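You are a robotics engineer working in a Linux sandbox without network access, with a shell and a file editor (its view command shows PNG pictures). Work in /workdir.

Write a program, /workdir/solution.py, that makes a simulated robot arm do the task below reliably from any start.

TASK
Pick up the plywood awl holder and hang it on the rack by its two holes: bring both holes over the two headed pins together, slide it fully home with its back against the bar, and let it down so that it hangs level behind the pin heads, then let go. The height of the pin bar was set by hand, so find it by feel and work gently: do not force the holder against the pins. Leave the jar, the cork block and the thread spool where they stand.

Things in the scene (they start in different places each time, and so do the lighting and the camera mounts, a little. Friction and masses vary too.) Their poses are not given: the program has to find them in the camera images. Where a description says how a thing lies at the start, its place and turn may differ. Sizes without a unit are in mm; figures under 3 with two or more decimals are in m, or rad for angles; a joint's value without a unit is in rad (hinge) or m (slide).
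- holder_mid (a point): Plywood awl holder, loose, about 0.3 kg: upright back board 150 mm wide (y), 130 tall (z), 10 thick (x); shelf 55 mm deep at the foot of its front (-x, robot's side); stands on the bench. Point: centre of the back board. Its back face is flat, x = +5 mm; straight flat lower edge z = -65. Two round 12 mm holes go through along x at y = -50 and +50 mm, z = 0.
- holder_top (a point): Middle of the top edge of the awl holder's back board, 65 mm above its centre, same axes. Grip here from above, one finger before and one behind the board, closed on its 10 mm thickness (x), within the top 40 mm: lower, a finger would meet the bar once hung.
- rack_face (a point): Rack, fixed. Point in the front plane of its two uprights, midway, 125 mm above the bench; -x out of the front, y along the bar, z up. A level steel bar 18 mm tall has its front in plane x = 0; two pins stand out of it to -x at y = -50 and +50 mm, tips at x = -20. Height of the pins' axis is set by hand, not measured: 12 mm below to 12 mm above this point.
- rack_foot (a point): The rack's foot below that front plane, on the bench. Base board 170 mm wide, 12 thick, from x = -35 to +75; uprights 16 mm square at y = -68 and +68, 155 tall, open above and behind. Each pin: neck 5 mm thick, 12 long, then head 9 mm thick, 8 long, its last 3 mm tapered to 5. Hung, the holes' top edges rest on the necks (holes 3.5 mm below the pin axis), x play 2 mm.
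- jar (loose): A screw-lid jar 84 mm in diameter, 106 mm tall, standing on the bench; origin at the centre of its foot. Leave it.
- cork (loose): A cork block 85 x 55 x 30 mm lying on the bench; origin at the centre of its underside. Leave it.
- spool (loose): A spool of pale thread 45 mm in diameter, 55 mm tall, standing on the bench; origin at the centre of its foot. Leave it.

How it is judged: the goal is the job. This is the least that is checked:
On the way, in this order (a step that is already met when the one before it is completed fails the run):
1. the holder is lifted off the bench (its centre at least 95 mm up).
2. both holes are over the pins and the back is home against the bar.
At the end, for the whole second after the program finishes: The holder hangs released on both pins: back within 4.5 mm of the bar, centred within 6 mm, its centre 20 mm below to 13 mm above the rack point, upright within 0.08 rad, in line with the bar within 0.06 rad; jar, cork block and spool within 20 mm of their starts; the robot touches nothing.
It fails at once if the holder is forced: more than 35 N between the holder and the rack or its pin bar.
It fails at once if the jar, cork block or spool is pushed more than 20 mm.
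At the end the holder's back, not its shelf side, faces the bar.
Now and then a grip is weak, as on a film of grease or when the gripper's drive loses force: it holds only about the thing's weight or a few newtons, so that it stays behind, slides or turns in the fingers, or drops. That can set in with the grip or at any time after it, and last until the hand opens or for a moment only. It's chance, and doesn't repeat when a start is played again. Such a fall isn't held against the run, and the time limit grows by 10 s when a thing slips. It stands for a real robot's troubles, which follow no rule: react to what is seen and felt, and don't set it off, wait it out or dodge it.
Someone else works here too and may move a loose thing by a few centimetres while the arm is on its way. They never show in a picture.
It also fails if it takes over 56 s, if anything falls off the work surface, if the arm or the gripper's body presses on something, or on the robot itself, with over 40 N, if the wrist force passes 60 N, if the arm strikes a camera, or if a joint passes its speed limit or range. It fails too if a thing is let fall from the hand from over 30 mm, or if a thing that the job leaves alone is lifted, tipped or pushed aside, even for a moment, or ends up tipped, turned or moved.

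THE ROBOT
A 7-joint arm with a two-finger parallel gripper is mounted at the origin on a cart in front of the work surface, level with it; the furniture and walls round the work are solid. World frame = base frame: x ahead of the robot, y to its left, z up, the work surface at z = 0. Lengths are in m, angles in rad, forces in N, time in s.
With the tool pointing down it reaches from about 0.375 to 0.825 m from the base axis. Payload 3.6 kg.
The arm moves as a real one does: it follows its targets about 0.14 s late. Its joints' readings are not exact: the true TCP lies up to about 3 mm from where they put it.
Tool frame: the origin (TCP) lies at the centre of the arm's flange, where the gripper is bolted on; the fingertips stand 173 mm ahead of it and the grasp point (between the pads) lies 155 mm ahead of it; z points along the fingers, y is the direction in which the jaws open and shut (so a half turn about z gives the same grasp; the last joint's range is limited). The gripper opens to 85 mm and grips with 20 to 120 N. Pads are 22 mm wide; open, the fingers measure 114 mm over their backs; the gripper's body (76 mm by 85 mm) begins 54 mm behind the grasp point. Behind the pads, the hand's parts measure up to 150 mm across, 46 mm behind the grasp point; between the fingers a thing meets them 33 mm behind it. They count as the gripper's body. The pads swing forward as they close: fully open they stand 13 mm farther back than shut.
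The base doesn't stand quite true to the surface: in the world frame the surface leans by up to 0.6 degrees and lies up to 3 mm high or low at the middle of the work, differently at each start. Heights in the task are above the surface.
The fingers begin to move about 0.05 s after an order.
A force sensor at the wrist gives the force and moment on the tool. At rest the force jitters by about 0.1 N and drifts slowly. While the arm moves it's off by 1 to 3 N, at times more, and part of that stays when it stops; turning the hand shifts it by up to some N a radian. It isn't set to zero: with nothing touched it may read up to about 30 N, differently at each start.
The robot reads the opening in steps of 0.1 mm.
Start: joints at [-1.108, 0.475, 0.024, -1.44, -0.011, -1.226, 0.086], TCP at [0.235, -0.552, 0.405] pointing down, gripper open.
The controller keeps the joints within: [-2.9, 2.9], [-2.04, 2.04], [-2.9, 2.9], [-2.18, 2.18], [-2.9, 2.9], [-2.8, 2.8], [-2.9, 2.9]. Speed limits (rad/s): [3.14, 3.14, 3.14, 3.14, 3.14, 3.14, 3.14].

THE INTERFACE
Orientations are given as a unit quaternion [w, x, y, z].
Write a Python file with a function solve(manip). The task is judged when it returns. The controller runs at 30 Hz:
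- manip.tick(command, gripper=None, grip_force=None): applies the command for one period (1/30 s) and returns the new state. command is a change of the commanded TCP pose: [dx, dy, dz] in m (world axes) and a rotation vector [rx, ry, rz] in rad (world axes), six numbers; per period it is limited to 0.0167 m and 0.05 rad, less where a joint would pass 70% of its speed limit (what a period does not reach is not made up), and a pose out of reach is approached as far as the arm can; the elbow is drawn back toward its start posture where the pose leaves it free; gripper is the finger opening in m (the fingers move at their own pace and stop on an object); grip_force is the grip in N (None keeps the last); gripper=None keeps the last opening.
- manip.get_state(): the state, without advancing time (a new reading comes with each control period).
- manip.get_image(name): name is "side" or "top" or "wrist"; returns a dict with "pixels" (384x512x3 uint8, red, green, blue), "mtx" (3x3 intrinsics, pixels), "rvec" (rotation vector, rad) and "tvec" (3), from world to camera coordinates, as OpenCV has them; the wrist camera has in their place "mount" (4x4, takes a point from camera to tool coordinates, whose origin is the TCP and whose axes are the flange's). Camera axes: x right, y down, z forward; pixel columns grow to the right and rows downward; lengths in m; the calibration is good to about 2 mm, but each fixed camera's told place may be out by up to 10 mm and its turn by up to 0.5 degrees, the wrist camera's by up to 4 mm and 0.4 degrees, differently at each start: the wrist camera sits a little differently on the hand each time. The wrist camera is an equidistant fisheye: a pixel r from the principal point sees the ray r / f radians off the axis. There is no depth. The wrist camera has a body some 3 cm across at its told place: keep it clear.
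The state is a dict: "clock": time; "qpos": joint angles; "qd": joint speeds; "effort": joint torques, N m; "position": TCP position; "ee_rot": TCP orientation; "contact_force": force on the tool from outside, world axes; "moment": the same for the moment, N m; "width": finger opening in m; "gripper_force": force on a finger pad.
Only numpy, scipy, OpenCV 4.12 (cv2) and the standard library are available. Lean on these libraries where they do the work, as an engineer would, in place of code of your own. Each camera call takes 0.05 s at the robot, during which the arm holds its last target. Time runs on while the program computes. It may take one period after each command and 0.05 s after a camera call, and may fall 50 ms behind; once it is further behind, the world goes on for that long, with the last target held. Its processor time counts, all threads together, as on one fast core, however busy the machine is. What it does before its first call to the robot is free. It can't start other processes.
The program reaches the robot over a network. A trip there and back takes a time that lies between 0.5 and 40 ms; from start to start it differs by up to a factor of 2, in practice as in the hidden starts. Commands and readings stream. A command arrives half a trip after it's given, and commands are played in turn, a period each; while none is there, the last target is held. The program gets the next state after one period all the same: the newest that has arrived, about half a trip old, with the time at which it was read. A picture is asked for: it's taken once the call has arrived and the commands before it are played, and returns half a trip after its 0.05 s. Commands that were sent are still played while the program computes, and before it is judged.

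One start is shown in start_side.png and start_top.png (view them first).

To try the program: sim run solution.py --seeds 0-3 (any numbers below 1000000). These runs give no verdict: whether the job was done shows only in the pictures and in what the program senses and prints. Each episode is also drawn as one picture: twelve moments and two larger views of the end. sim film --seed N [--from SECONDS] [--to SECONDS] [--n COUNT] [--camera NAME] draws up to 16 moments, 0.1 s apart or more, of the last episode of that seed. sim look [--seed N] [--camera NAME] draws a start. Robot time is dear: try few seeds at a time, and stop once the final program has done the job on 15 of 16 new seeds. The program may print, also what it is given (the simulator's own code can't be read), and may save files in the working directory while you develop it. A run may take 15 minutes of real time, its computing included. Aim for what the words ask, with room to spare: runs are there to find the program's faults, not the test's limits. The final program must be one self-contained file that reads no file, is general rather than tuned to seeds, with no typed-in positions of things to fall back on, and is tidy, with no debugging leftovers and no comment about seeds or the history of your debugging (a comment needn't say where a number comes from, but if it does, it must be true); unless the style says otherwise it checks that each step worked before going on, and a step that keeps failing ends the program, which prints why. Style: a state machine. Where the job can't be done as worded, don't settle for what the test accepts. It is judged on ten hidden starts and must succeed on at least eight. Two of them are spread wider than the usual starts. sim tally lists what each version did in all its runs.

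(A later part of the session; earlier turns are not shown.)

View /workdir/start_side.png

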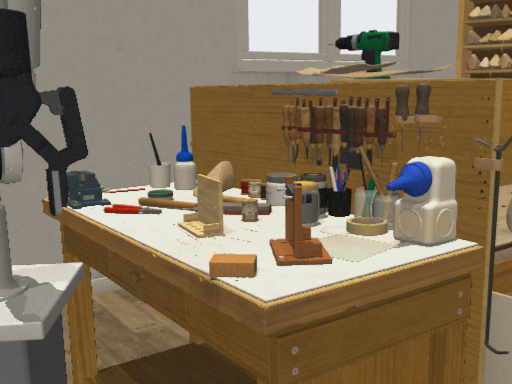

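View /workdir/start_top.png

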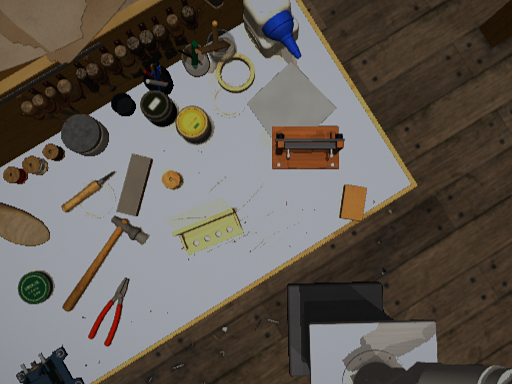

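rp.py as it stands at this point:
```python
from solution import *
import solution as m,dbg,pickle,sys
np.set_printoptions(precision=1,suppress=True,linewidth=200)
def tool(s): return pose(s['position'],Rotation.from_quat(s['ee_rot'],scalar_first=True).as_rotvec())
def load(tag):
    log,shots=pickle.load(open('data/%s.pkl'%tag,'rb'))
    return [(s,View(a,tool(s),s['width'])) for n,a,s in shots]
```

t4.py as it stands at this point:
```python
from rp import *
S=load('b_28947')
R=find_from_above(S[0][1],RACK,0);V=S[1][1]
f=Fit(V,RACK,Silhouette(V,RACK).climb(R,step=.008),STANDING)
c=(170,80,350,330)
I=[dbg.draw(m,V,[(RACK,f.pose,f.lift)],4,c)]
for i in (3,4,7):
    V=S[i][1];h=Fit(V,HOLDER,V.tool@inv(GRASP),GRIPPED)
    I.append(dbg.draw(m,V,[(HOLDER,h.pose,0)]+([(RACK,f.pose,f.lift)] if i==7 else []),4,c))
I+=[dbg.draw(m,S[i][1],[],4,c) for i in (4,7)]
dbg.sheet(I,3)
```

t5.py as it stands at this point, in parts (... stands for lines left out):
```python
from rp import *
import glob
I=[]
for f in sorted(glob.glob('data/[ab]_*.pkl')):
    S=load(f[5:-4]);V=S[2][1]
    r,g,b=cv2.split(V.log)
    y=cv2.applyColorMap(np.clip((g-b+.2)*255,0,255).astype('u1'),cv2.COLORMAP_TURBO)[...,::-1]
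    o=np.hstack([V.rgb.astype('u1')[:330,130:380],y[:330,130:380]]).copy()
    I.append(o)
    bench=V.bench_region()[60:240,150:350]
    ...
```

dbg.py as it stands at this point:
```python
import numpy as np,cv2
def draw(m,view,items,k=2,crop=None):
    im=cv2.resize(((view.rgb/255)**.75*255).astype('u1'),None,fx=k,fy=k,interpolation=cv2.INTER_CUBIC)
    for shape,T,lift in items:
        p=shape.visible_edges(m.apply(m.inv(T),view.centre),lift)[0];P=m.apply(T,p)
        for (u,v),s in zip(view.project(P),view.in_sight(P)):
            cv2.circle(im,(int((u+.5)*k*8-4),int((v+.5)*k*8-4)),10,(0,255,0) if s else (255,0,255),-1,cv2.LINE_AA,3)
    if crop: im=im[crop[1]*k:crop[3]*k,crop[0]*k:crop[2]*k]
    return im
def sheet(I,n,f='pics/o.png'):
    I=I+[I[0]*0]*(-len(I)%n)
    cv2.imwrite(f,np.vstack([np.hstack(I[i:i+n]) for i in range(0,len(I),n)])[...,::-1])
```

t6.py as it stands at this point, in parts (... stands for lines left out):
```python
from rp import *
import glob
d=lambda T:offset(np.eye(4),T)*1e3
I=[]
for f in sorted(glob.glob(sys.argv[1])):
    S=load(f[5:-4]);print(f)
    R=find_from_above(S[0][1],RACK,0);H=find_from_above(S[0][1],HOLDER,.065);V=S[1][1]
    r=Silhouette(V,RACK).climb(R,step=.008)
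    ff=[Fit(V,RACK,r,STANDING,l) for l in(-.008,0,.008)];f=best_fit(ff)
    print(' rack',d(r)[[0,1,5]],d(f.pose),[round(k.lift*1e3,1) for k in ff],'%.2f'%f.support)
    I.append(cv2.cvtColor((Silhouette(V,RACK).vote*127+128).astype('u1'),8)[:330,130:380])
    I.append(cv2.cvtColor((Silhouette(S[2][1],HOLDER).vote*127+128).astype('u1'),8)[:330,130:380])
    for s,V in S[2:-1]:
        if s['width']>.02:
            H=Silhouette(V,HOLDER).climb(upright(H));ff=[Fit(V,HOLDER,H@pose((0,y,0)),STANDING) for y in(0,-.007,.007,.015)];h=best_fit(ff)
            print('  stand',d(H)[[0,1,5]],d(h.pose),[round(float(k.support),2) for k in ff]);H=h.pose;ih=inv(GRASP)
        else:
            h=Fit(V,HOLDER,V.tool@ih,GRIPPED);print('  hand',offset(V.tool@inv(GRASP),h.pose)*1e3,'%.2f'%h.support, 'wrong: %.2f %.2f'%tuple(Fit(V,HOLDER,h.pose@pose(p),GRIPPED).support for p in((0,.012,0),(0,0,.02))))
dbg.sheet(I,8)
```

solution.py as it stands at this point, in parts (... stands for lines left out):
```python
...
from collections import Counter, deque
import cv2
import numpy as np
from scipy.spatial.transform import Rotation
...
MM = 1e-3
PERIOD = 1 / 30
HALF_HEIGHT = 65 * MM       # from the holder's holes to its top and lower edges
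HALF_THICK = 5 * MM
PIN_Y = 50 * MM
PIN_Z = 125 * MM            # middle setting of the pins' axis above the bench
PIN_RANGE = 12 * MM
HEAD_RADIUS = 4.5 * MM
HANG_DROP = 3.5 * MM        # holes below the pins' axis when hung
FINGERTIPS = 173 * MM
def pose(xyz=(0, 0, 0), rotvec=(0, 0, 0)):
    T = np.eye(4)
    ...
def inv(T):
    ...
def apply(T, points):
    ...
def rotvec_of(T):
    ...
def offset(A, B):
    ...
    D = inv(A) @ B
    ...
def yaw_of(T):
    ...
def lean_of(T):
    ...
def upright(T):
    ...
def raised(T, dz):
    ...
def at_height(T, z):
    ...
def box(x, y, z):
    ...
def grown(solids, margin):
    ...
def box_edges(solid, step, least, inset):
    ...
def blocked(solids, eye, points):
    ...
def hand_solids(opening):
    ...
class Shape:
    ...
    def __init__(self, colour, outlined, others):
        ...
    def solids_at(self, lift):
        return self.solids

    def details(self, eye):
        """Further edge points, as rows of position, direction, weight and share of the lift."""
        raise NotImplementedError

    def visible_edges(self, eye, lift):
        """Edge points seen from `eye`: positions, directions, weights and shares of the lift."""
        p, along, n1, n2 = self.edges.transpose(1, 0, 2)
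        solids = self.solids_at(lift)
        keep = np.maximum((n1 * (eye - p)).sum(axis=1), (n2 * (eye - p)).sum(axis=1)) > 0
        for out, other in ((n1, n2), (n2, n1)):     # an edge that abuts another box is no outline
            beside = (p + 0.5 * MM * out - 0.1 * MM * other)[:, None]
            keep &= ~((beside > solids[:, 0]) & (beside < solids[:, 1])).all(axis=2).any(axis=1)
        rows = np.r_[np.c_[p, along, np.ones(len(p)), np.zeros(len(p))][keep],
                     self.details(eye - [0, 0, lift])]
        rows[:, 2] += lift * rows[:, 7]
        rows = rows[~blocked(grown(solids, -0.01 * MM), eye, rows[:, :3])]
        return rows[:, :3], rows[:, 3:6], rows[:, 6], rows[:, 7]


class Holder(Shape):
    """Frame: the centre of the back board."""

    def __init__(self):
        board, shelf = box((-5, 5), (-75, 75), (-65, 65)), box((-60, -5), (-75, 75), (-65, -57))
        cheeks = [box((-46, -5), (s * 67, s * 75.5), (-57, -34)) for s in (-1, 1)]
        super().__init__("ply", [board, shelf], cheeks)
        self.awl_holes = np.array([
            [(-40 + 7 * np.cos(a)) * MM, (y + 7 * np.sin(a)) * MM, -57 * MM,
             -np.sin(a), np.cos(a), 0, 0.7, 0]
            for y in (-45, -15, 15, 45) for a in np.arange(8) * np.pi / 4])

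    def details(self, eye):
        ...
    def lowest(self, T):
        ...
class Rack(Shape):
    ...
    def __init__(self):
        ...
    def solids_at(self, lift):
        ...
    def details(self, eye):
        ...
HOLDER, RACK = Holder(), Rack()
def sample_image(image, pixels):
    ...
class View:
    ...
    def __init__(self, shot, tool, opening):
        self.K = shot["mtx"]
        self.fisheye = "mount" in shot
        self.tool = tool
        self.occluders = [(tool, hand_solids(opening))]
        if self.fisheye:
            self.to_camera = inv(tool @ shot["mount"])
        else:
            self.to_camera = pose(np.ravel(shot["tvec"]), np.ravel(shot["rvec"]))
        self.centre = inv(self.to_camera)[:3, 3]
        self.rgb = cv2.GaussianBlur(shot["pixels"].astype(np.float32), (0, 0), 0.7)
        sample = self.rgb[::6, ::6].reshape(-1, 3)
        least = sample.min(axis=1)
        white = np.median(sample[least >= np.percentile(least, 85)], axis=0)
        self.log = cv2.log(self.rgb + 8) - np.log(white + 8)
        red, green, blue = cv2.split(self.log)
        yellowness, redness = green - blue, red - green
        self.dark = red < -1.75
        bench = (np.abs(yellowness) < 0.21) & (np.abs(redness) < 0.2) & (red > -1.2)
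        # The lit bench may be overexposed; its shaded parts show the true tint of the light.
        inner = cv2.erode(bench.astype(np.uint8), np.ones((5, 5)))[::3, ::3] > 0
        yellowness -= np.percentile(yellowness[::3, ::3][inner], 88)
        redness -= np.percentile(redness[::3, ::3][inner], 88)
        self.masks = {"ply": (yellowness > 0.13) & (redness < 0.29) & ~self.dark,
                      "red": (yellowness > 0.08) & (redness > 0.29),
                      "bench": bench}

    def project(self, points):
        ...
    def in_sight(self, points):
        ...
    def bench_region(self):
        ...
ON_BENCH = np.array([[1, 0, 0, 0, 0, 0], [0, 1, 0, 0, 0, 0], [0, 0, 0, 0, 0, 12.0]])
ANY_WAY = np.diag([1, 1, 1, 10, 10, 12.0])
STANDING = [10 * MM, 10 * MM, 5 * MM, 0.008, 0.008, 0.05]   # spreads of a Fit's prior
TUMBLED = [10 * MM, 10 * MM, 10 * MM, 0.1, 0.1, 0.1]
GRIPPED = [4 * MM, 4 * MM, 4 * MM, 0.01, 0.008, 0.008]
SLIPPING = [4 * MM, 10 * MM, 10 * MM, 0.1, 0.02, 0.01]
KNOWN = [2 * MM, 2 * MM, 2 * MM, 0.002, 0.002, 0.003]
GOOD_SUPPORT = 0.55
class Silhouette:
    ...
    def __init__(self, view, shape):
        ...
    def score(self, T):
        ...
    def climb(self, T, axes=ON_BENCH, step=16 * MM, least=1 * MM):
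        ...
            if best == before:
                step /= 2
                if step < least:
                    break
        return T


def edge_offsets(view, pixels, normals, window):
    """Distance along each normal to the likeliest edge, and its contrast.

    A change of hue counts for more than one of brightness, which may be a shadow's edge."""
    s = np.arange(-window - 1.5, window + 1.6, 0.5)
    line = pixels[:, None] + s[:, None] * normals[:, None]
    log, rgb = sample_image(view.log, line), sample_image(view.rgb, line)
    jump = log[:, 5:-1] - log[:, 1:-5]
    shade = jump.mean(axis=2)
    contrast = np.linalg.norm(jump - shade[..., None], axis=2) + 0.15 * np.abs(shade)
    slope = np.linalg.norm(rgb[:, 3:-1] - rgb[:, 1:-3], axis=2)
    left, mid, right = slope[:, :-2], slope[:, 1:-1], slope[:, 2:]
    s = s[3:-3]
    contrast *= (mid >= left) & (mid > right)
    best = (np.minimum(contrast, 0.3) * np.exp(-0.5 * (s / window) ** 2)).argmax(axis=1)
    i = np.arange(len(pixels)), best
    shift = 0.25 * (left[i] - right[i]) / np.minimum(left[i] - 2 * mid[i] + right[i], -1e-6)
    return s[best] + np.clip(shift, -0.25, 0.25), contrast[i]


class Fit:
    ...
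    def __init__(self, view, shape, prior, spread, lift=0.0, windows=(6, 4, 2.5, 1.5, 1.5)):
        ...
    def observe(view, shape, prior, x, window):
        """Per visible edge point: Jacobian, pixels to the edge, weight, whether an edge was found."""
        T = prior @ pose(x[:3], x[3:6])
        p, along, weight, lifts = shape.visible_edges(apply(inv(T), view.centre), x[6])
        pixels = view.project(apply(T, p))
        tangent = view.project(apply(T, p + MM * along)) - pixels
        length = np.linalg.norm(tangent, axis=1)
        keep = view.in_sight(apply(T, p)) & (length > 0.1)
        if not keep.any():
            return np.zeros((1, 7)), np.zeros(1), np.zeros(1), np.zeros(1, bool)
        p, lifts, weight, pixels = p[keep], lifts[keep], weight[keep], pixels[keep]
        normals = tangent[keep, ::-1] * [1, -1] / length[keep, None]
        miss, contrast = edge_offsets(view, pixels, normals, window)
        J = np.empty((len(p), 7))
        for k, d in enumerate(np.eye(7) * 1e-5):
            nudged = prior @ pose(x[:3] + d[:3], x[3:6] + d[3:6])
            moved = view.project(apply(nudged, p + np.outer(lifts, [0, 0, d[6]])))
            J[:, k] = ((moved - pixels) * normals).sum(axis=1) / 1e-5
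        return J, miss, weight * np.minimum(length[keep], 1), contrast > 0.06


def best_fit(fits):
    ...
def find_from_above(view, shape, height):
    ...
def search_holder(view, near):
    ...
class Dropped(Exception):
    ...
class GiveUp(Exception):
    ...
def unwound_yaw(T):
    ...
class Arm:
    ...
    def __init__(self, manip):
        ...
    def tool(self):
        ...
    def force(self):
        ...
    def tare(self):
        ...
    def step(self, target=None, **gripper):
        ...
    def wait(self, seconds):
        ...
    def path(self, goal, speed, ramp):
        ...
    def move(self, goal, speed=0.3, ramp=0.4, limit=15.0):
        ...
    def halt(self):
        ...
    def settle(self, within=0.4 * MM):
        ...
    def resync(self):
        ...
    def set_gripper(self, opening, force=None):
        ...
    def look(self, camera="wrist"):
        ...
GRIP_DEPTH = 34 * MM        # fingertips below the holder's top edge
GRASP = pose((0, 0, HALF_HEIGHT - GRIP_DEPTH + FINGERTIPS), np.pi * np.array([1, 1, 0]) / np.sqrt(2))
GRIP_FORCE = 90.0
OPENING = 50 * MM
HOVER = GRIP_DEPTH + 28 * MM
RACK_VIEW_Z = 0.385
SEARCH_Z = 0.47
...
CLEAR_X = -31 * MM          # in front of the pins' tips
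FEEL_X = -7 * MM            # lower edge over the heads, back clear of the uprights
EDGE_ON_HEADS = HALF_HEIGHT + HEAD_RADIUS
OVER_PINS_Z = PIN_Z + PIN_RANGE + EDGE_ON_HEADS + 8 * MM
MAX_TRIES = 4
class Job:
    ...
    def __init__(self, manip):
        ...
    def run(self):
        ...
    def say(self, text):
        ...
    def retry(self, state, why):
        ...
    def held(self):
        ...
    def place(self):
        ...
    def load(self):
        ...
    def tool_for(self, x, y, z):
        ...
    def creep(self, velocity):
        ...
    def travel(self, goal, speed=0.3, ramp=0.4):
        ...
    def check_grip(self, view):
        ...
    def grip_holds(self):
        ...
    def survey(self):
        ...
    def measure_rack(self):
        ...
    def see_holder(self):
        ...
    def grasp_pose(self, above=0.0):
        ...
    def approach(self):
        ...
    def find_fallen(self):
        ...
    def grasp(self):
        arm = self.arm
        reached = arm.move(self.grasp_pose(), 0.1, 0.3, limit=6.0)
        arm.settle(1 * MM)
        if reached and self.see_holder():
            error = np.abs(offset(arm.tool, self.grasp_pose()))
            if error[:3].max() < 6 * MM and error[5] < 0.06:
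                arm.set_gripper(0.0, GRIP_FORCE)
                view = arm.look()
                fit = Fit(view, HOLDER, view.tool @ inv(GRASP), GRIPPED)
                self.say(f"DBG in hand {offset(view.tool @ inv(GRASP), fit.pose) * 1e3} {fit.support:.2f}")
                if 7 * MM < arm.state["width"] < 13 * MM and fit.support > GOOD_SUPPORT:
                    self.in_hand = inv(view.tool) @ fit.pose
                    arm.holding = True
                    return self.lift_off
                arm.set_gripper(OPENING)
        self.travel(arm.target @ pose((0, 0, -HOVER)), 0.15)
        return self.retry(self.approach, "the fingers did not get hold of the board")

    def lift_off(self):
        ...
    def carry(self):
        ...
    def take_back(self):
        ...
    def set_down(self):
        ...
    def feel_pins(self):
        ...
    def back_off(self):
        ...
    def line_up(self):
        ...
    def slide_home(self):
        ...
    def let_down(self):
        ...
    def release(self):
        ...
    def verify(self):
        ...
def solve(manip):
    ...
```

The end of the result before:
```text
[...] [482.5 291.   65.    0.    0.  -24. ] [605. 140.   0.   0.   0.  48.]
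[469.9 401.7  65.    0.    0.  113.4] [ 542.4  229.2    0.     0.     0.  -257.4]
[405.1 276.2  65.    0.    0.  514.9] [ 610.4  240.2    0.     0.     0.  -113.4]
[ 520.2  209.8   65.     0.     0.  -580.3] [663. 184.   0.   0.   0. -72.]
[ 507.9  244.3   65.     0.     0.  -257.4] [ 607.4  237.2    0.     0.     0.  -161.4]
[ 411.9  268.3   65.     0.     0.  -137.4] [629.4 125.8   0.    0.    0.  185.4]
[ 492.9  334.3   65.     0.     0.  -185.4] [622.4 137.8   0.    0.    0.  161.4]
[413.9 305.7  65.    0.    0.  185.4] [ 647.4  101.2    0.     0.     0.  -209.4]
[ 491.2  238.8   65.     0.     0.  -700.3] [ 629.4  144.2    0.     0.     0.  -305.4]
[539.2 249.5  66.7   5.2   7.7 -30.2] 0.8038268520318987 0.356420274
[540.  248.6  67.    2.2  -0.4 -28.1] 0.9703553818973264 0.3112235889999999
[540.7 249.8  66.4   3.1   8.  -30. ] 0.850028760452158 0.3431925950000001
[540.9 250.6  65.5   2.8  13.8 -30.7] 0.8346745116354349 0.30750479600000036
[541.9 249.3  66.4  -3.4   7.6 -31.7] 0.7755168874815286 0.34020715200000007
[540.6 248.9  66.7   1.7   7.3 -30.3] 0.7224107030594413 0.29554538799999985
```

```bash
cd /workdir; cat > t4.py <<'E'
from rp import *
def resid(V,sh,f,k,c):
    im=cv2.resize(((V.rgb/255)**.6*255).astype('u1'),None,fx=k,fy=k,interpolation=cv2.INTER_CUBIC)
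    T=f.pose
    p,along,w,l=sh.visible_edges(apply(inv(T),V.centre),f.lift)
    px=V.project(apply(T,p));t=V.project(apply(T,p+MM*along))-px;L=np.linalg.norm(t,axis=1);keep=V.in_sight(apply(T,p))&(L>.1)
    px=px[keep];n=t[keep,::-1]*[1,-1]/L[keep,None];ms,ct=edge_offsets(V,px,n,1.5)
    for (u,v),a,b in zip(px,ms,ct):
        col=(0,0,255) if b<=.06 else (0,255,0) if abs(a)<1 else (255,0,0)
        cv2.circle(im,(int((u+.5)*k*8-4),int((v+.5)*k*8-4)),14,col,-1,cv2.LINE_AA,3)
    return im[c[1]*k:c[3]*k,c[0]*k:c[2]*k]
if __name__=='__main__':
  c=(170,70,350,320);I=[]
  S=load('b_28364')
  for i in (5,7,9):
    V=S[i][1];h=best_fit(Fit(V,HOLDER,V.tool@inv(GRASP)@pose((0,y,0),(r,0,0)),SLIPPING) for y in(0,.003) for r in (0,.02));print(h.support,offset(V.tool@inv(GRASP),h.pose)*1e3)
    I.append(resid(V,HOLDER,h,4,c))
  for t in('b_25657','a_29404','b_28947'):
    S=load(t);R=find_from_above(S[0][1],RACK,0);V=S[1][1];r=Silhouette(V,RACK).climb(R,step=.008)
    f=Fit(V,RACK,r,STANDING,.004);I.append(resid(V,RACK,f,4,c))
  dbg.sheet(I,3)
E
python3 t4.py
```

View /workdir/pics/o.png

```text
0.6629032258064516 [ 0.4  0.8  1.7 -0.  -1.6 -0.6]
0.6481402246604722 [ 0.3  3.3  0.  33.   0.9 -1.2]
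0.6513948420293101 [ 0.2  3.   0.5 36.8 -0.1 -2.6]
```

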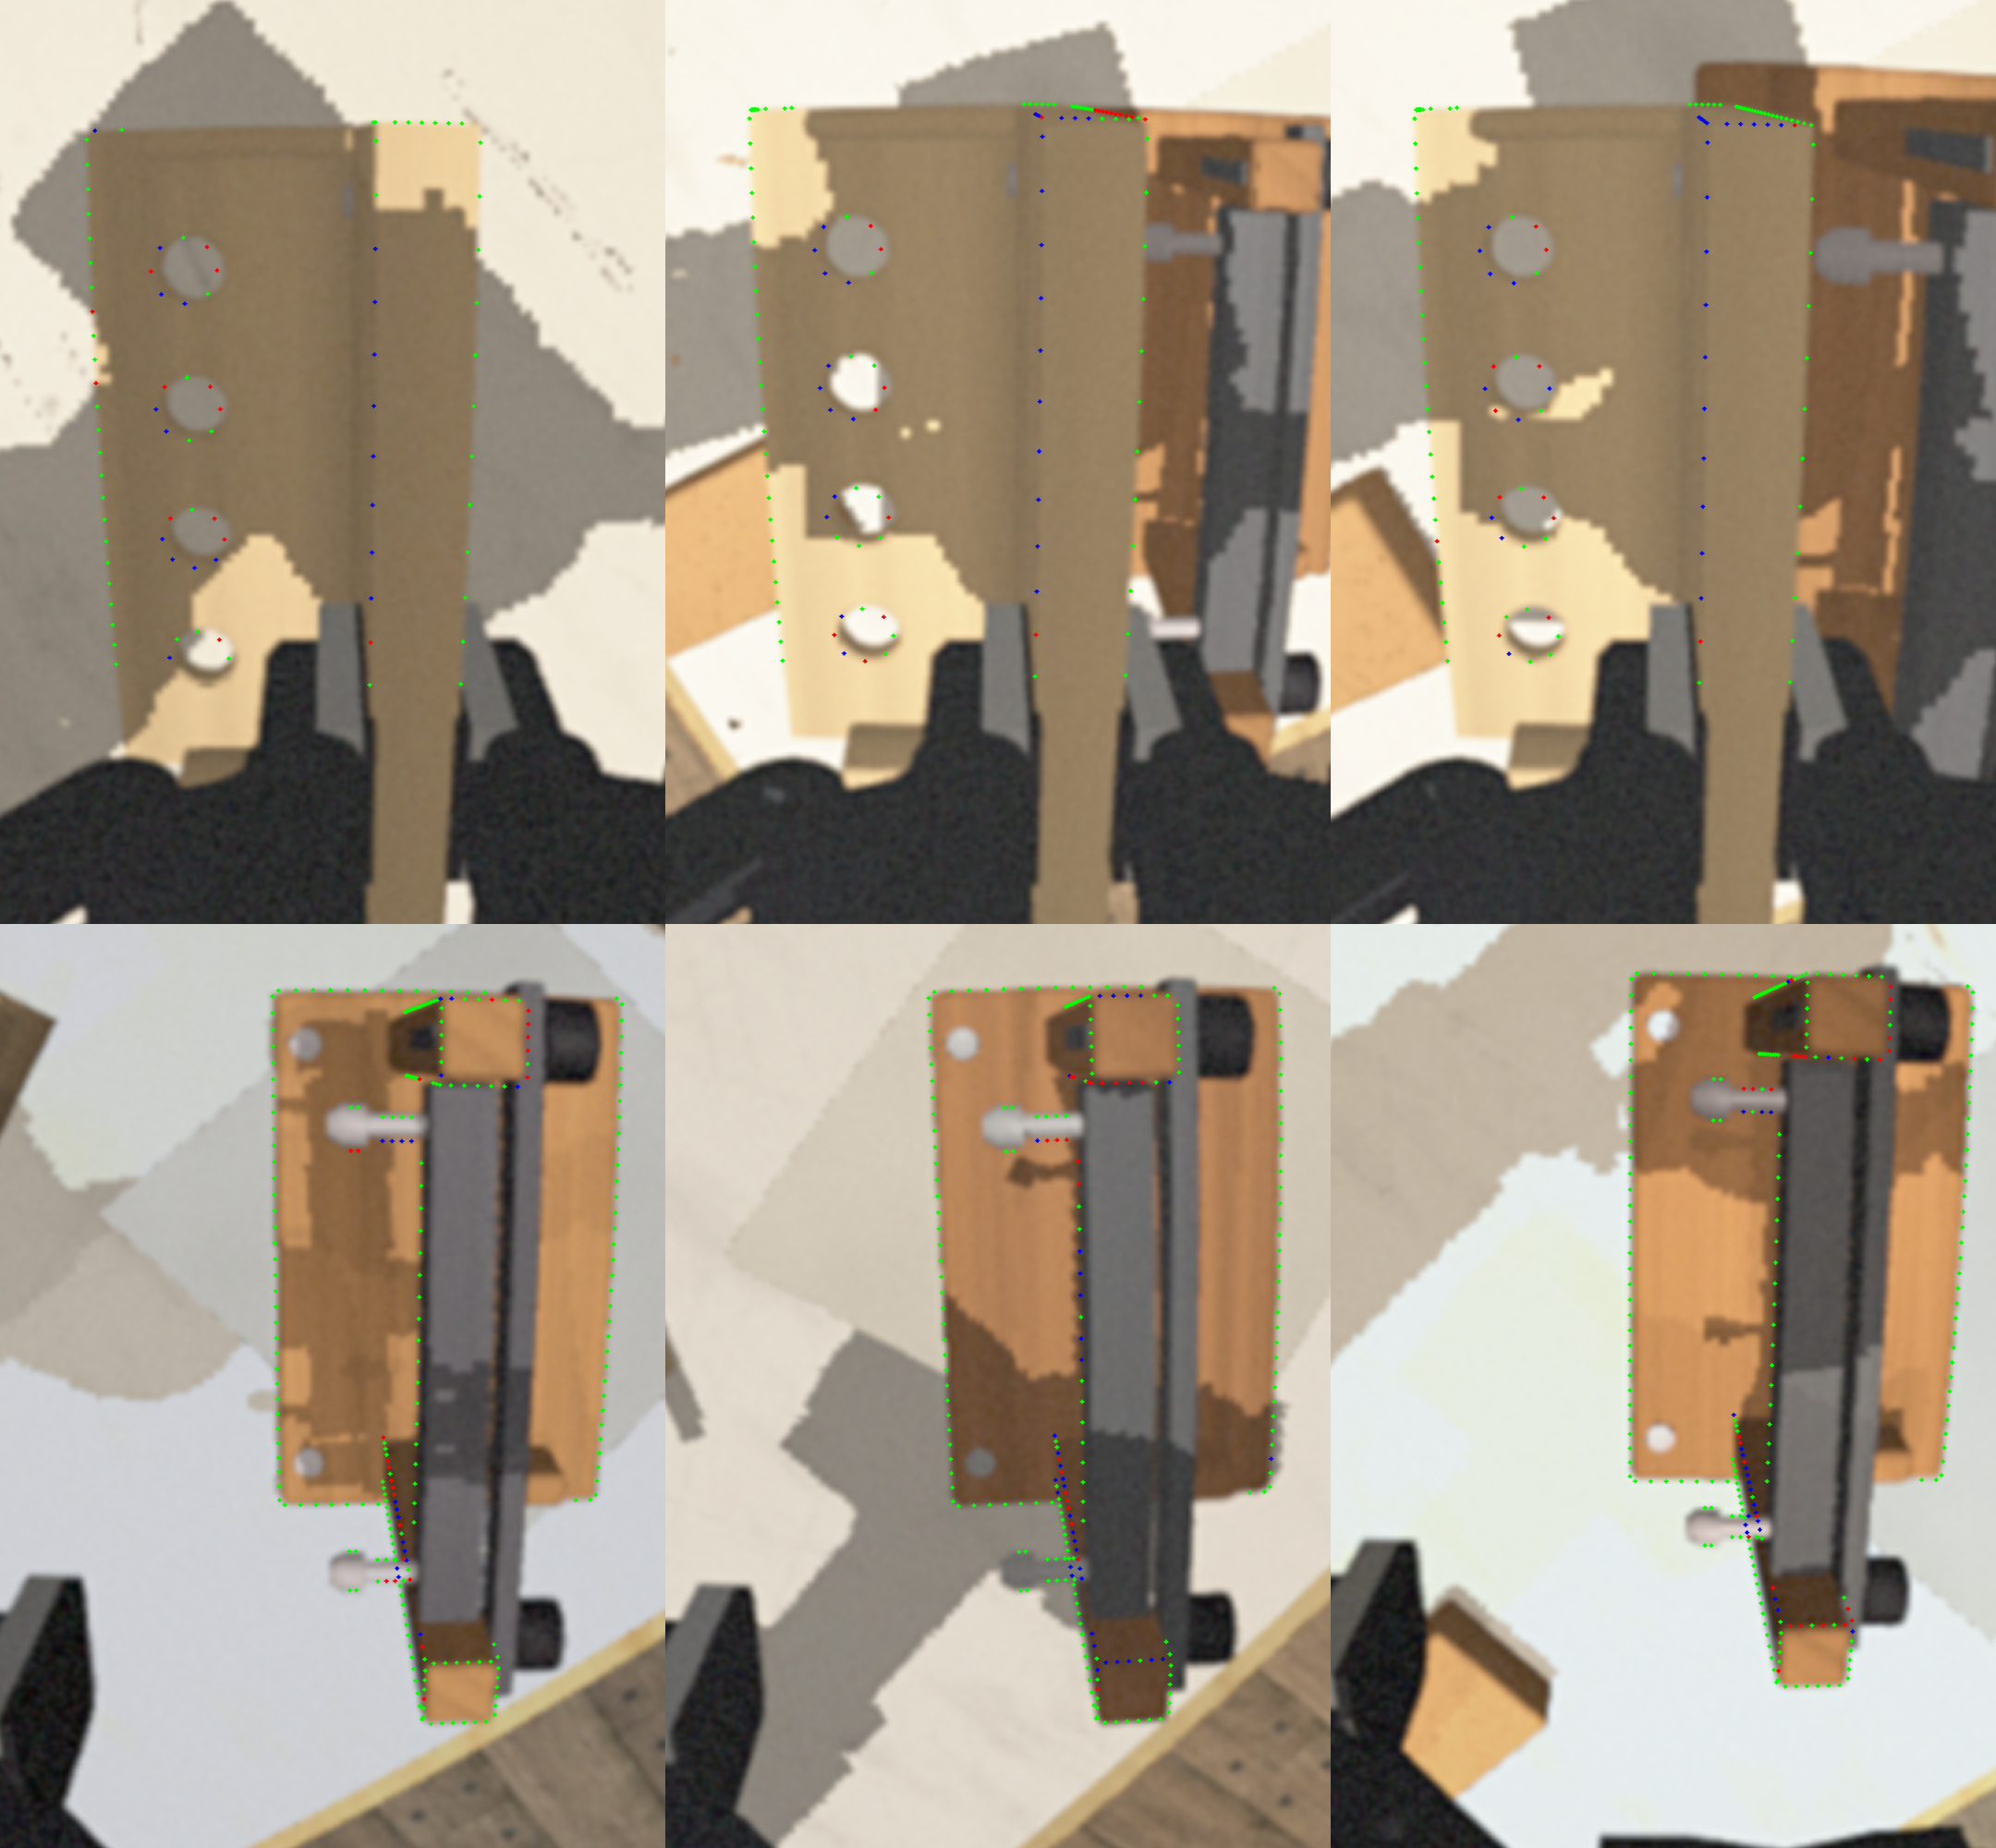

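```bash
cd /workdir; python3 - <<'E'
s=open('solution.py').read()
def rep(a,b):
    global s
    assert s.count(a)==1,a
    s=s.replace(a,b)
a=s.index('        self.rgb = cv2.Gauss');b=s.index('        red, green, blue =')
s=s[:a]+'''        rgb = cv2.GaussianBlur(shot["pixels"].astype(np.float32), (0, 0), 0.7) + 8
        sample = rgb[::6, ::6].reshape(-1, 3)
        least = sample.min(axis=1)
        self.rgb = rgb / np.median(sample[least >= np.percentile(least, 85)], axis=0)
'''+s[b:]
rep('cv2.split(self.log)','cv2.split(cv2.log(self.rgb))')
a=s.index('def edge_offsets');b=s.index('class Fit')
s=s[:a]+'''def colour_step(difference):
    """Size of a colour difference.  Brightness counts for little: it may be a shadow's edge."""
    shade = difference.mean(axis=-1)
    return np.hypot(np.linalg.norm(difference - shade[..., None], axis=-1), 0.17 * shade)


def edge_offsets(view, pixels, normals, window):
    """Distance along each normal to the likeliest edge, and its contrast."""
    s = np.arange(-window - 1.5, window + 1.6, 0.5)
    line = pixels[:, None] + s[:, None] * normals[:, None]
    along = normals[:, None, ::-1] * [1, -1]
    rgb = sum(sample_image(view.rgb, line + k * along) for k in (-0.7, 0.7)) / 2
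    contrast = colour_step(np.log(rgb[:, 5:-1] / rgb[:, 1:-5]))
    slope = colour_step(rgb[:, 3:-1] - rgb[:, 1:-3])
    left, mid, right = slope[:, :-2], slope[:, 1:-1], slope[:, 2:]
    s = s[3:-3]
    contrast *= (mid >= left) & (mid > right)
    best = (np.minimum(contrast, 0.3) * np.exp(-0.5 * (s / window) ** 2)).argmax(axis=1)
    i = np.arange(len(pixels)), best
    shift = 0.25 * (left[i] - right[i]) / np.minimum(left[i] - 2 * mid[i] + right[i], -1e-9)
    return s[best] + np.clip(shift, -0.25, 0.25), contrast[i]


'''+s[b:]
a=s.index('    def visible_edges');b=s.index('class Holder')
s=s[:a]+'''    def visible_edges(self, eye, lift):
        """Edge points seen from `eye`: positions, directions, weights, shares of the lift, and
        whether they lie on the outline (the others, between like colours, may not show)."""
        p, along, n1, n2 = self.edges.transpose(1, 0, 2)
        solids = self.solids_at(lift)
        facing = np.array([(n * (eye - p)).sum(axis=1) > 0 for n in (n1, n2)])
        keep = facing.any(axis=0)
        for out, other in ((n1, n2), (n2, n1)):     # an edge that abuts another box is none
            beside = (p + 0.5 * MM * out - 0.1 * MM * other)[:, None]
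            keep &= ~((beside > solids[:, 0]) & (beside < solids[:, 1])).all(axis=2).any(axis=1)
        past = eye + 3 * (p + 0.5 * MM * (n1 + n2) - eye)
        outline = ~facing.all(axis=0) & ~blocked(solids, eye, past)
        rows = np.r_[np.c_[p, along, np.ones(len(p)), np.zeros(len(p)), outline][keep],
                     np.pad(self.details(eye - [0, 0, lift]), ((0, 0), (0, 1)), constant_values=1)]
        rows[:, 2] += lift * rows[:, 7]
        rows = rows[~blocked(grown(solids, -0.01 * MM), eye, rows[:, :3])]
        return rows[:, :3], rows[:, 3:6], rows[:, 6], rows[:, 7], rows[:, 8] > 0


'''+s[b:]
rep('p, along, weight, lifts = shape','p, along, weight, lifts, outline = shape')
rep('''        return J, miss, weight * np.minimum(length[keep], 1), contrast > 0.06''',
'''        found = contrast > 0.06
        return J, miss, weight * np.minimum(length[keep], 1) * (found | outline[keep]), found''')
rep('''                fit = Fit(view, HOLDER, view.tool @ inv(GRASP), GRIPPED)
''','''                fit = best_fit(Fit(view, HOLDER, view.tool @ inv(GRASP) @ pose((x, y, 0)), GRIPPED)
                               for x in (0, -3 * MM, 3 * MM) for y in (0, -3 * MM, 3 * MM))
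''')
open('solution.py','w').write(s)
E
sed -i 's/(view.rgb\/255)\*\*.75/np.clip(view.rgb*.85,0,1)**.7/' dbg.py; sed -i 's/(V.rgb\/255)\*\*.6/np.clip(V.rgb*.85,0,1)**.7/; s/p,along,w,l=sh/p,along,w,l,o=sh/' t4.py
cat > t7.py <<'E'
from rp import *
import glob
holes=HOLDER.awl_holes.copy();A=[];B=[]
for f in sorted(glob.glob('data/[ab]_*.pkl')):
    S=load(f[5:-4]);H=find_from_above(S[0][1],HOLDER,.065)
    for s,V in S[2:4]:
        HOLDER.awl_holes=holes
        H=Silhouette(V,HOLDER).climb(upright(H));h=best_fit(Fit(V,HOLDER,H@pose((0,y,0)),STANDING) for y in(0,-.007,.007));H=h.pose
        HOLDER.awl_holes=holes*[1,1,1,1,1,1,0,1]
        T=Fit(V,HOLDER,H,STANDING,windows=(2,1.5)).pose
        p=holes[:,:3];t=holes[:,3:6];r=np.c_[t[:,1],-t[:,0],0*t[:,0]]
        px=V.project(apply(T,p));tt=V.project(apply(T,p+MM*t))-px;n=tt[:,::-1]*[1,-1];n/=np.linalg.norm(n,axis=1)[:,None]
        ms,c=edge_offsets(V,px,n,3);g=((V.project(apply(T,p+MM*r))-px)*n).sum(1)
        B.append(np.where((c>.08)&V.in_sight(apply(T,p)),ms/g,np.nan))
print(np.nanmedian(B,0).reshape(4,8).round(2).tolist())
E
python3 t7.py
```

```text
[[1.39, 1.5, 0.44, -0.81, -1.95, -2.05, -1.55, -1.93], [1.56, 1.3, 0.34, -0.92, -1.75, -1.73, -1.02, -0.67], [1.46, 1.38, 0.31, -1.05, -1.98, -1.94, -1.74, 0.28], [1.6, 1.3, 0.3, -1.04, -1.88, -1.79, -0.7, 0.7]]
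```

```bash
cd /workdir; python3 - <<'E'
s=open('solution.py').read()
s=s.replace('(-40 + 7 * np.cos(a))','(-38.3 + 6.9 * np.cos(a))').replace('(y + 7 * np.sin(a))','(y + 7.2 * np.sin(a))').replace('for a in np.arange(8) * np.pi / 4])','for a in np.linspace(0, np.pi, 6)])')
s=s.replace('''        self.awl_holes = np.array([''','''        # The rims of the shelf's holes, on the wrist camera's side, where their walls are hidden.
        self.awl_holes = np.array([''')
open('solution.py','w').write(s)
s=open('t6.py').read()
s=s.replace("h=Fit(V,HOLDER,V.tool@ih,GRIPPED);","h=best_fit(Fit(V,HOLDER,V.tool@ih@pose((x,y,0)),GRIPPED) for x in(0,-.003,.003) for y in (0,-.003,.003)) if first else Fit(V,HOLDER,V.tool@ih,GRIPPED);ih=inv(V.tool)@h.pose if first else ih;first=False;").replace("ih=inv(GRASP)","ih=inv(GRASP);first=True").replace("round(k.lift*1e3,1)","'%.1f/%.2f'%(k.lift*1e3,k.support)")
open('t6.py','w').write(s)
E
python3 t6.py 'data/[ab]_*.pkl'; python3 t4.py
```

View /workdir/pics/o.png

```text
data/a_29046.pkl
 rack [635.4 133.8 305.4] [636.4 132.3  -7.1  -3.9  11.8 275.3] ['-0.7/0.72', '12.1/0.82', '12.1/0.82'] 0.82
  stand [442.9 190.7 113.4] [441.9 192.9  65.1  -3.8   9.8 111.4] [0.97, 0.31, 0.97, 0.08]
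  stand [442.9 191.9 111.4] [442.8 192.8  65.3  -3.2   8.9 110.6] [0.98, 0.19, 0.98, 0.31]
  stand [442.8 192.8  98.6] [442.8 193.3  65.6  -1.3   8.1 111.6] [1.0, 1.0, 1.0, 0.1]
  hand [-2.9 -0.5 -1.6 -2.8  6.8  1.5] 0.99 wrong: 0.21 0.89
  hand [-2.7 -0.6 -2.2 -4.   4.8  2. ] 0.98 wrong: 0.26 0.91
  hand [-2.7 -0.5 -2.3 -3.3  4.5  2.5] 0.99 wrong: 0.31 0.64
  hand [-2.7 -0.5 -2.2 -3.7  4.8  2.5] 0.99 wrong: 0.07 0.90
data/a_29404.pkl
 rack [ 674.4  170.2 -257.4] [ 674.5  170.9   -4.3    0.9    9.9 -285.3] ['-4.4/0.71', '7.4/0.86', '7.4/0.86'] 0.86
  stand [541.5 250.  -24. ] [541.3 250.6  66.8   2.5   6.6 -29.9] [1.0, 1.0, 1.0, 0.15]
  stand [542.3 249.6 -29.9] [542.  249.9  66.7   1.1   6.7 -30.7] [0.96, 0.96, 0.96, 0.21]
  stand [543.  249.9 -30.7] [542.1 250.1  67.2   1.8   6.1 -30.4] [0.97, 0.02, 0.11, 0.21]
  hand [ 1.  -0.3 -1.3  2.3  9.   0.8] 0.95 wrong: 0.10 0.90
  hand [ 1.1 -0.3 -1.7  1.9  8.4  1.4] 0.96 wrong: 0.15 0.93
  hand [ 1.2 -0.3 -2.   0.1  9.1  1.8] 0.91 wrong: 0.05 0.67
  hand [ 1.1 -0.3 -1.7 -0.3  8.9  1.2] 0.93 wrong: 0.10 0.68
data/b_25657.pkl
 rack [667. 185. -72.] [665.5 184.8  -4.1  -4.5  11.9 -68.9] ['2.4/0.72', '9.5/0.82', '9.5/0.81'] 0.82
  stand [ 521.2  209.8 -580.3] [ 521.6  211.1   67.9   -0.9   10.7 -580.3] [0.97, 0.97, 0.97, 0.21]
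  stand [ 522.6  211.1 -580.3] [ 521.9  211.2   68.3   -1.5    9.9 -580.4] [1.0, 0.09, 1.0, 0.31]
  hand [ 1.   0.7  0.2 -4.2  7.6  0.9] 1.00 wrong: 0.21 0.65
  hand [ 1.2  0.7 -0.4 -5.2  5.9  0.6] 1.00 wrong: 0.31 0.90
  hand [ 1.3  1.4  0.3 -8.3  4.2  1.9] 0.98 wrong: 0.05 0.65
  hand [ 1.2  0.8  0.  -4.6  4.9  0.9] 1.00 wrong: 0.10 0.69
data/b_26209.pkl
 rack [ 601.4  237.2 -137.4] [ 601.7  237.5   -5.8   -1.    -1.7 -156.9] ['-6.3/0.91', '-6.2/0.90', '-6.3/0.91'] 0.91
  stand [ 501.9  241.3 -245.4] [ 503.3  244.2   64.1    2.5   -0.8 -236.1] [0.99, 0.13, 0.99, 0.19]
  stand [ 503.3  243.2 -236.1] [ 503.6  244.1   64.5    1.9   -1.4 -237. ] [0.99, 0.15, 0.13, 0.21]
  hand [-0.9 -0.  -0.1  2.3 -0.7  2.4] 0.99 wrong: 0.18 0.87
  hand [-0.8  0.1  0.2  2.9 -1.7  2.3] 0.95 wrong: 0.12 0.99
  hand [-0.8  0.  -0.3  3.2 -0.9  2.1] 0.95 wrong: 0.22 0.67
  hand [-0.8 -0.   0.2  3.5 -1.6  2.8] 0.92 wrong: 0.15 0.68
data/b_28364.pkl
 rack [605. 147.  72.] [604.1 147.2  -7.2  -1.5  -2.4  55.6] ['4.1/0.88', '4.0/0.88', '16.3/0.66'] 0.88
  stand [468.5 321.  -48. ] [469.  321.   62.1   0.9  -4.1 -41.9] [0.99, 0.21, 0.99, 0.24]
  stand [470.  320.  -29.9] [469.8 320.4  61.   -3.9  -3.6 -43.2] [0.87, 0.22, 0.87, 0.14]
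  stand [468.8 320.4 -43.2] [469.4 321.   61.7   0.1  -4.5 -41.3] [0.96, 0.26, 0.08, 0.15]
  hand [0.4 0.8 0.8 0.2 1.1 0.1] 0.92 wrong: 0.12 0.62
  hand [ 0.2  0.8  1.1 -0.1  3.  -0.7] 0.92 wrong: 0.05 0.63
  hand [ 0.3  3.8 -1.3 21.5  5.5  0.1] 0.91 wrong: 0.00 0.63
  hand [ 0.3  4.  -1.1 20.2  5.4  0.6] 0.92 wrong: 0.22 0.66
  hand [ 0.2  3.9 -1.3 20.7  5.9 -0.6] 0.72 wrong: 0.27 0.60
data/b_28947.pkl
 rack [ 614.4  243.2 -125.4] [ 613.7  243.7  -11.8    3.1    4.4 -127.2] ['3.7/0.83', '3.8/0.83', '16.6/0.72'] 0.83
  stand [397.1 269.2 574.9] [394.3 273.9  61.3   8.3  -3.  563.4] [0.13, 0.37, 1.0, 0.04]
  stand [394.3 272.9 563.4] [394.  272.9  60.4   7.2  -1.2 562.3] [1.0, 1.0, 0.18, 0.26]
  hand [ -0.9   7.5  -4.5   3.  -10.4  -0.5] 0.28 wrong: 0.18 0.59
  hand [ -0.5   9.4  -0.6   1.9 -17.7  -1.2] 0.77 wrong: 0.30 0.64
  hand [ -0.5   9.4  -1.2   1.4 -17.4  -1.6] 0.75 wrong: 0.23 0.64
  hand [ -0.5   9.3  -1.1   0.9 -17.4  -0.8] 0.73 wrong: 0.21 0.64
  hand [ -0.5   9.4  -0.9   1.9 -17.4  -1.1] 0.74 wrong: 0.31 0.64
  hand [ -0.6   9.3  -1.1   0.8 -17.2  -1.3] 0.74 wrong: 0.26 0.42
  hand [ -0.5   9.3  -1.1   0.8 -17.3  -1. ] 0.74 wrong: 0.26 0.64
data/b_29153.pkl
 rack [ 552.4  227.2 -257.4] [ 552.4  224.3   -7.2   -6.5   10.3 -242.6] ['-11.1/0.74', '11.6/0.85', '11.6/0.87'] 0.87
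  stand [477.9 396.7 125.4] [477.5 398.1  63.   -5.2   7.7 120.1] [0.97, 0.15, 0.97, 0.21]
  stand [477.5 397.1 108. ] [477.5 398.   62.7  -3.    8.6 120.5] [1.0, 0.02, 0.05, 0.31]
  hand [-0.1  1.4 -0.5 -2.6  5.3  2.5] 1.00 wrong: 0.26 0.95
  hand [ 0.1  1.4 -0.9 -2.7  4.3  3. ] 1.00 wrong: 0.31 1.00
  hand [ 0.2  2.1  0.2 -7.3  2.   3.1] 0.97 wrong: 0.21 0.64
  hand [ 0.1  1.5 -0.2 -1.5  2.5  2.8] 1.00 wrong: 0.10 0.71
data/b_29818.pkl
 rack [ 684.4  138.2 -245.4] [ 682.9  138.9   -9.6    2.4   -1.1 -243.8] ['-2.2/0.85', '-2.1/0.83', '-2.1/0.83'] 0.85
  stand [364.1 349.2 442.9] [364.3 350.   61.9   4.9  -4.1 435.4] [1.0, 0.31, 1.0, 0.12]
  stand [363.3 350.  435.4] [363.7 350.4  61.5   0.7  -3.6 436.1] [0.99, 0.15, 0.07, 0.25]
  stand [363.7 349.4 436.1] [363.3 350.3  62.3   3.1  -5.3 436.9] [0.99, 0.09, 0.11, 0.38]
  hand [ 0.8 -0.3  1.9  3.  -1.5 -1.8] 0.99 wrong: 0.07 0.99
  hand [ 0.9 -0.3  2.   2.8 -2.1 -1.6] 0.99 wrong: 0.05 0.97
  hand [ 0.9 -0.3  2.1  3.4 -2.8 -2.4] 0.95 wrong: 0.00 0.71
  hand [ 0.9 -0.3  1.9  2.3 -1.9 -1.4] 0.92 wrong: 0.00 0.70
0.9247524752475245 [0.4 0.8 0.9 0.4 0.8 0.3]
0.9085135556042354 [ 0.3  3.9 -1.4 23.6  5.9  0.4]
0.8788176734648065 [ 0.2  3.2 -1.1 33.5  4.5 -1.3]
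```

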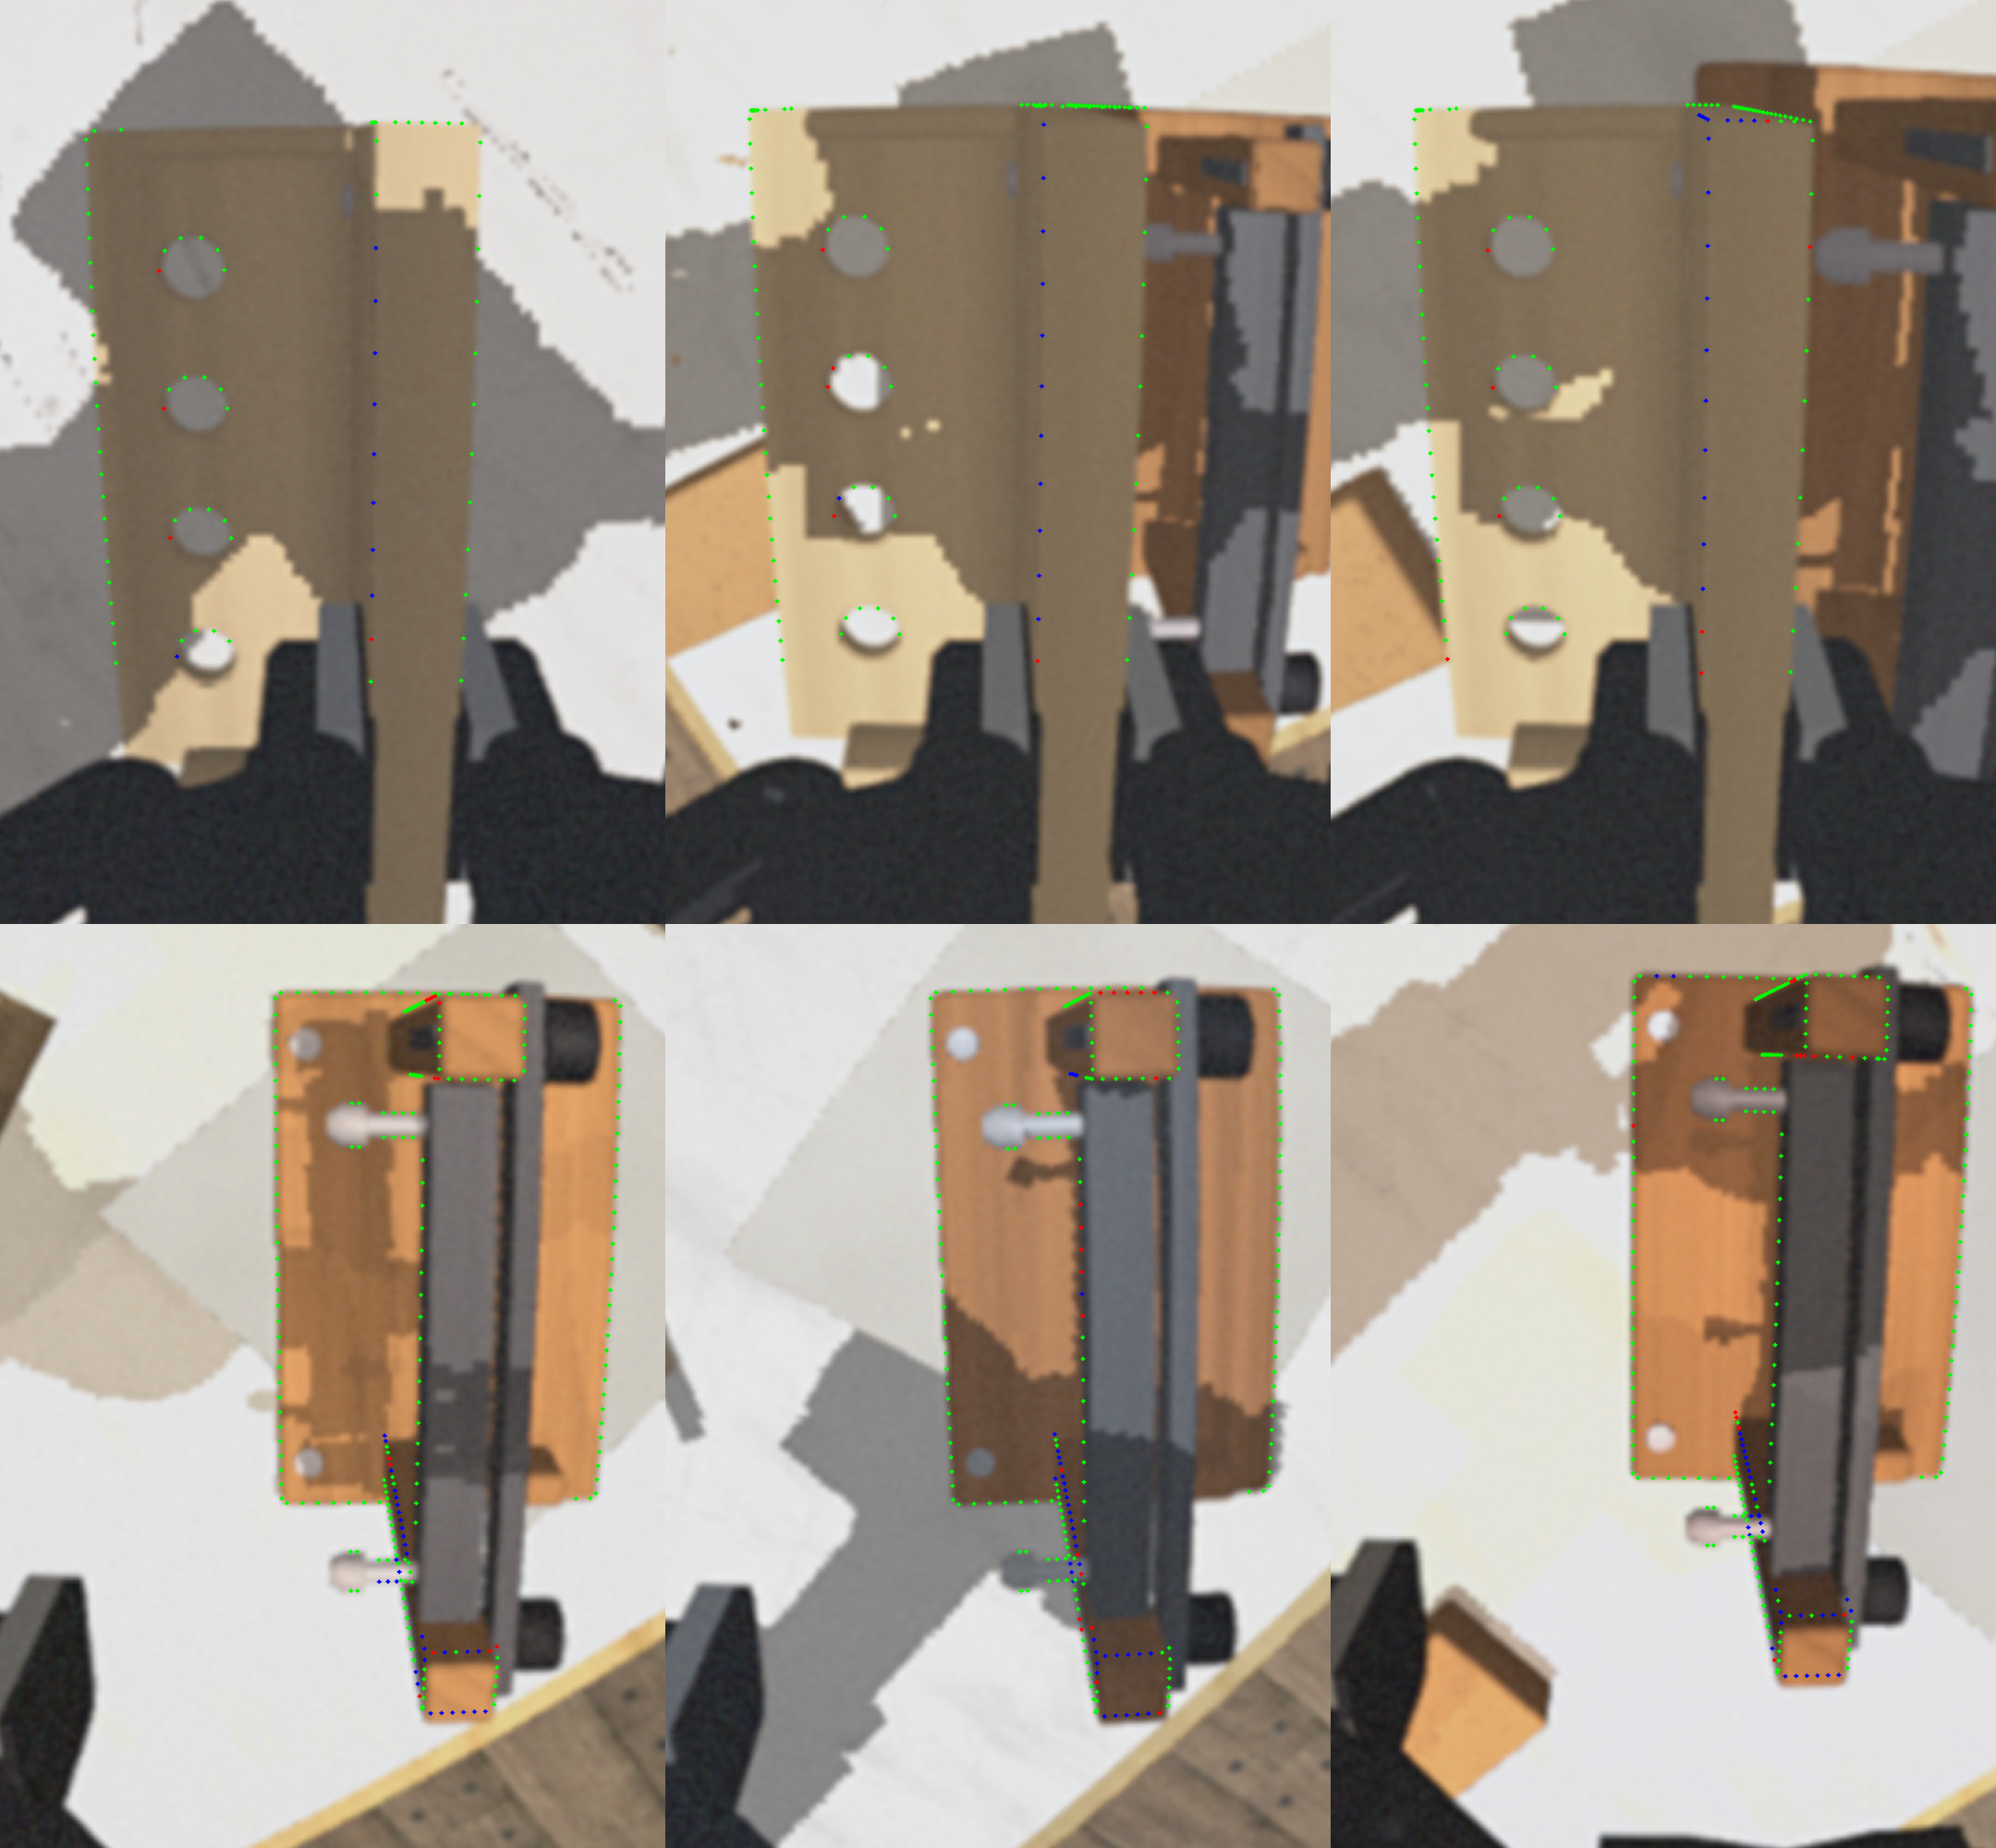

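```bash
cd /workdir; cat > t8.py <<'E'
from rp import *
import glob
D=[]
true={'a_29046':135.8-5,'a_29404':131.5-2.3,'b_29818':120.3-6.1,'b_28364':126.9-5.8,'b_29153':134.8-4.1,'b_28947':126.1-7.7,'b_25657':132.7-1,'b_26209':116.2-2}
for f in sorted(glob.glob('data/[ab]_*.pkl')):
    S=load(f[5:-4]);H=find_from_above(S[0][1],HOLDER,.065);R=find_from_above(S[0][1],RACK,0);V=S[2][1]
    H=Silhouette(V,HOLDER).climb(upright(H));H=best_fit(Fit(V,HOLDER,H@pose((0,y,0)),STANDING) for y in(0,-.007,.007)).pose
    D.append((S[1][1],Silhouette(S[1][1],RACK).climb(R,step=.008),H,true[f[5:-4]]))
for sb in(0,.5,.8,1.1):
  for su in (0,.3,.6):
    R=Rack();o=[box((-35+sb,75-sb),(-85+sb,85-sb),(0,12-sb))]+[box((su,16-su),(s*(60+su),s*(76-su)),(12-sb,155-su)) for s in(-1,1)]
    Shape.__init__(R,'red',o,list(R.solids[3:]))
    out=[]
    for V,r,H,t in D:
        f=best_fit(Fit(V,R,r,STANDING,l) for l in(-.008,0,.008));e=offset(upright(H),f.pose)
        eh=offset(H,f.pose)
        out.append([f.support*100,(eh[2]+.065)*1e3,(rotvec_of(f.pose)[0]-rotvec_of(H)[0])*1e3,(rotvec_of(f.pose)[1]-rotvec_of(H)[1])*1e3,(f.pose[2,3]+.125+f.lift)*1e3-t])
    print(sb,su,np.mean(out,0),np.std(out,0))
E
python3 t8.py
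```

```text
0 0 [85.3 -5.7 -2.6  2.5 -0.9] [2.9 1.  1.5 2.2 0.6]
0 0.3 [84.4 -4.8 -2.5  2.4 -0.9] [4.  1.5 2.1 2.5 0.7]
0 0.6 [78.6 -2.6 -3.6  0.1 -0.8] [3.6 2.2 2.9 2.3 0.6]
0.5 0 [87.4 -2.5  0.4  2.8 -0.6] [3.7 0.9 1.  1.9 0.7]
0.5 0.3 [89.2 -2.1  0.5  2.7 -0.6] [5.7 1.  1.7 2.  0.7]
0.5 0.6 [91.1 -1.3  0.7  3.5 -0.7] [3.1 0.7 2.2 1.7 0.7]
0.8 0 [87.8 -1.3  1.4  3.2 -0.4] [2.9 0.9 1.2 2.1 0.8]
0.8 0.3 [90.6 -1.2  1.6  2.6 -0.4] [4.5 0.8 1.4 1.9 0.6]
0.8 0.6 [91.2 -0.8  1.7  3.6 -0.4] [3.7 0.8 1.7 1.9 0.6]
1.1 0 [82.4 -0.1  2.1  3.1 -0.1] [3.6 0.8 1.4 2.4 0.7]
1.1 0.3 [89.7 -0.5  3.   1.8 -0.1] [4.9 1.  1.6 2.  0.6]
1.1 0.6 [89.8 -0.   2.5  3.3 -0.1] [6.2 1.  2.2 1.8 0.6]
```

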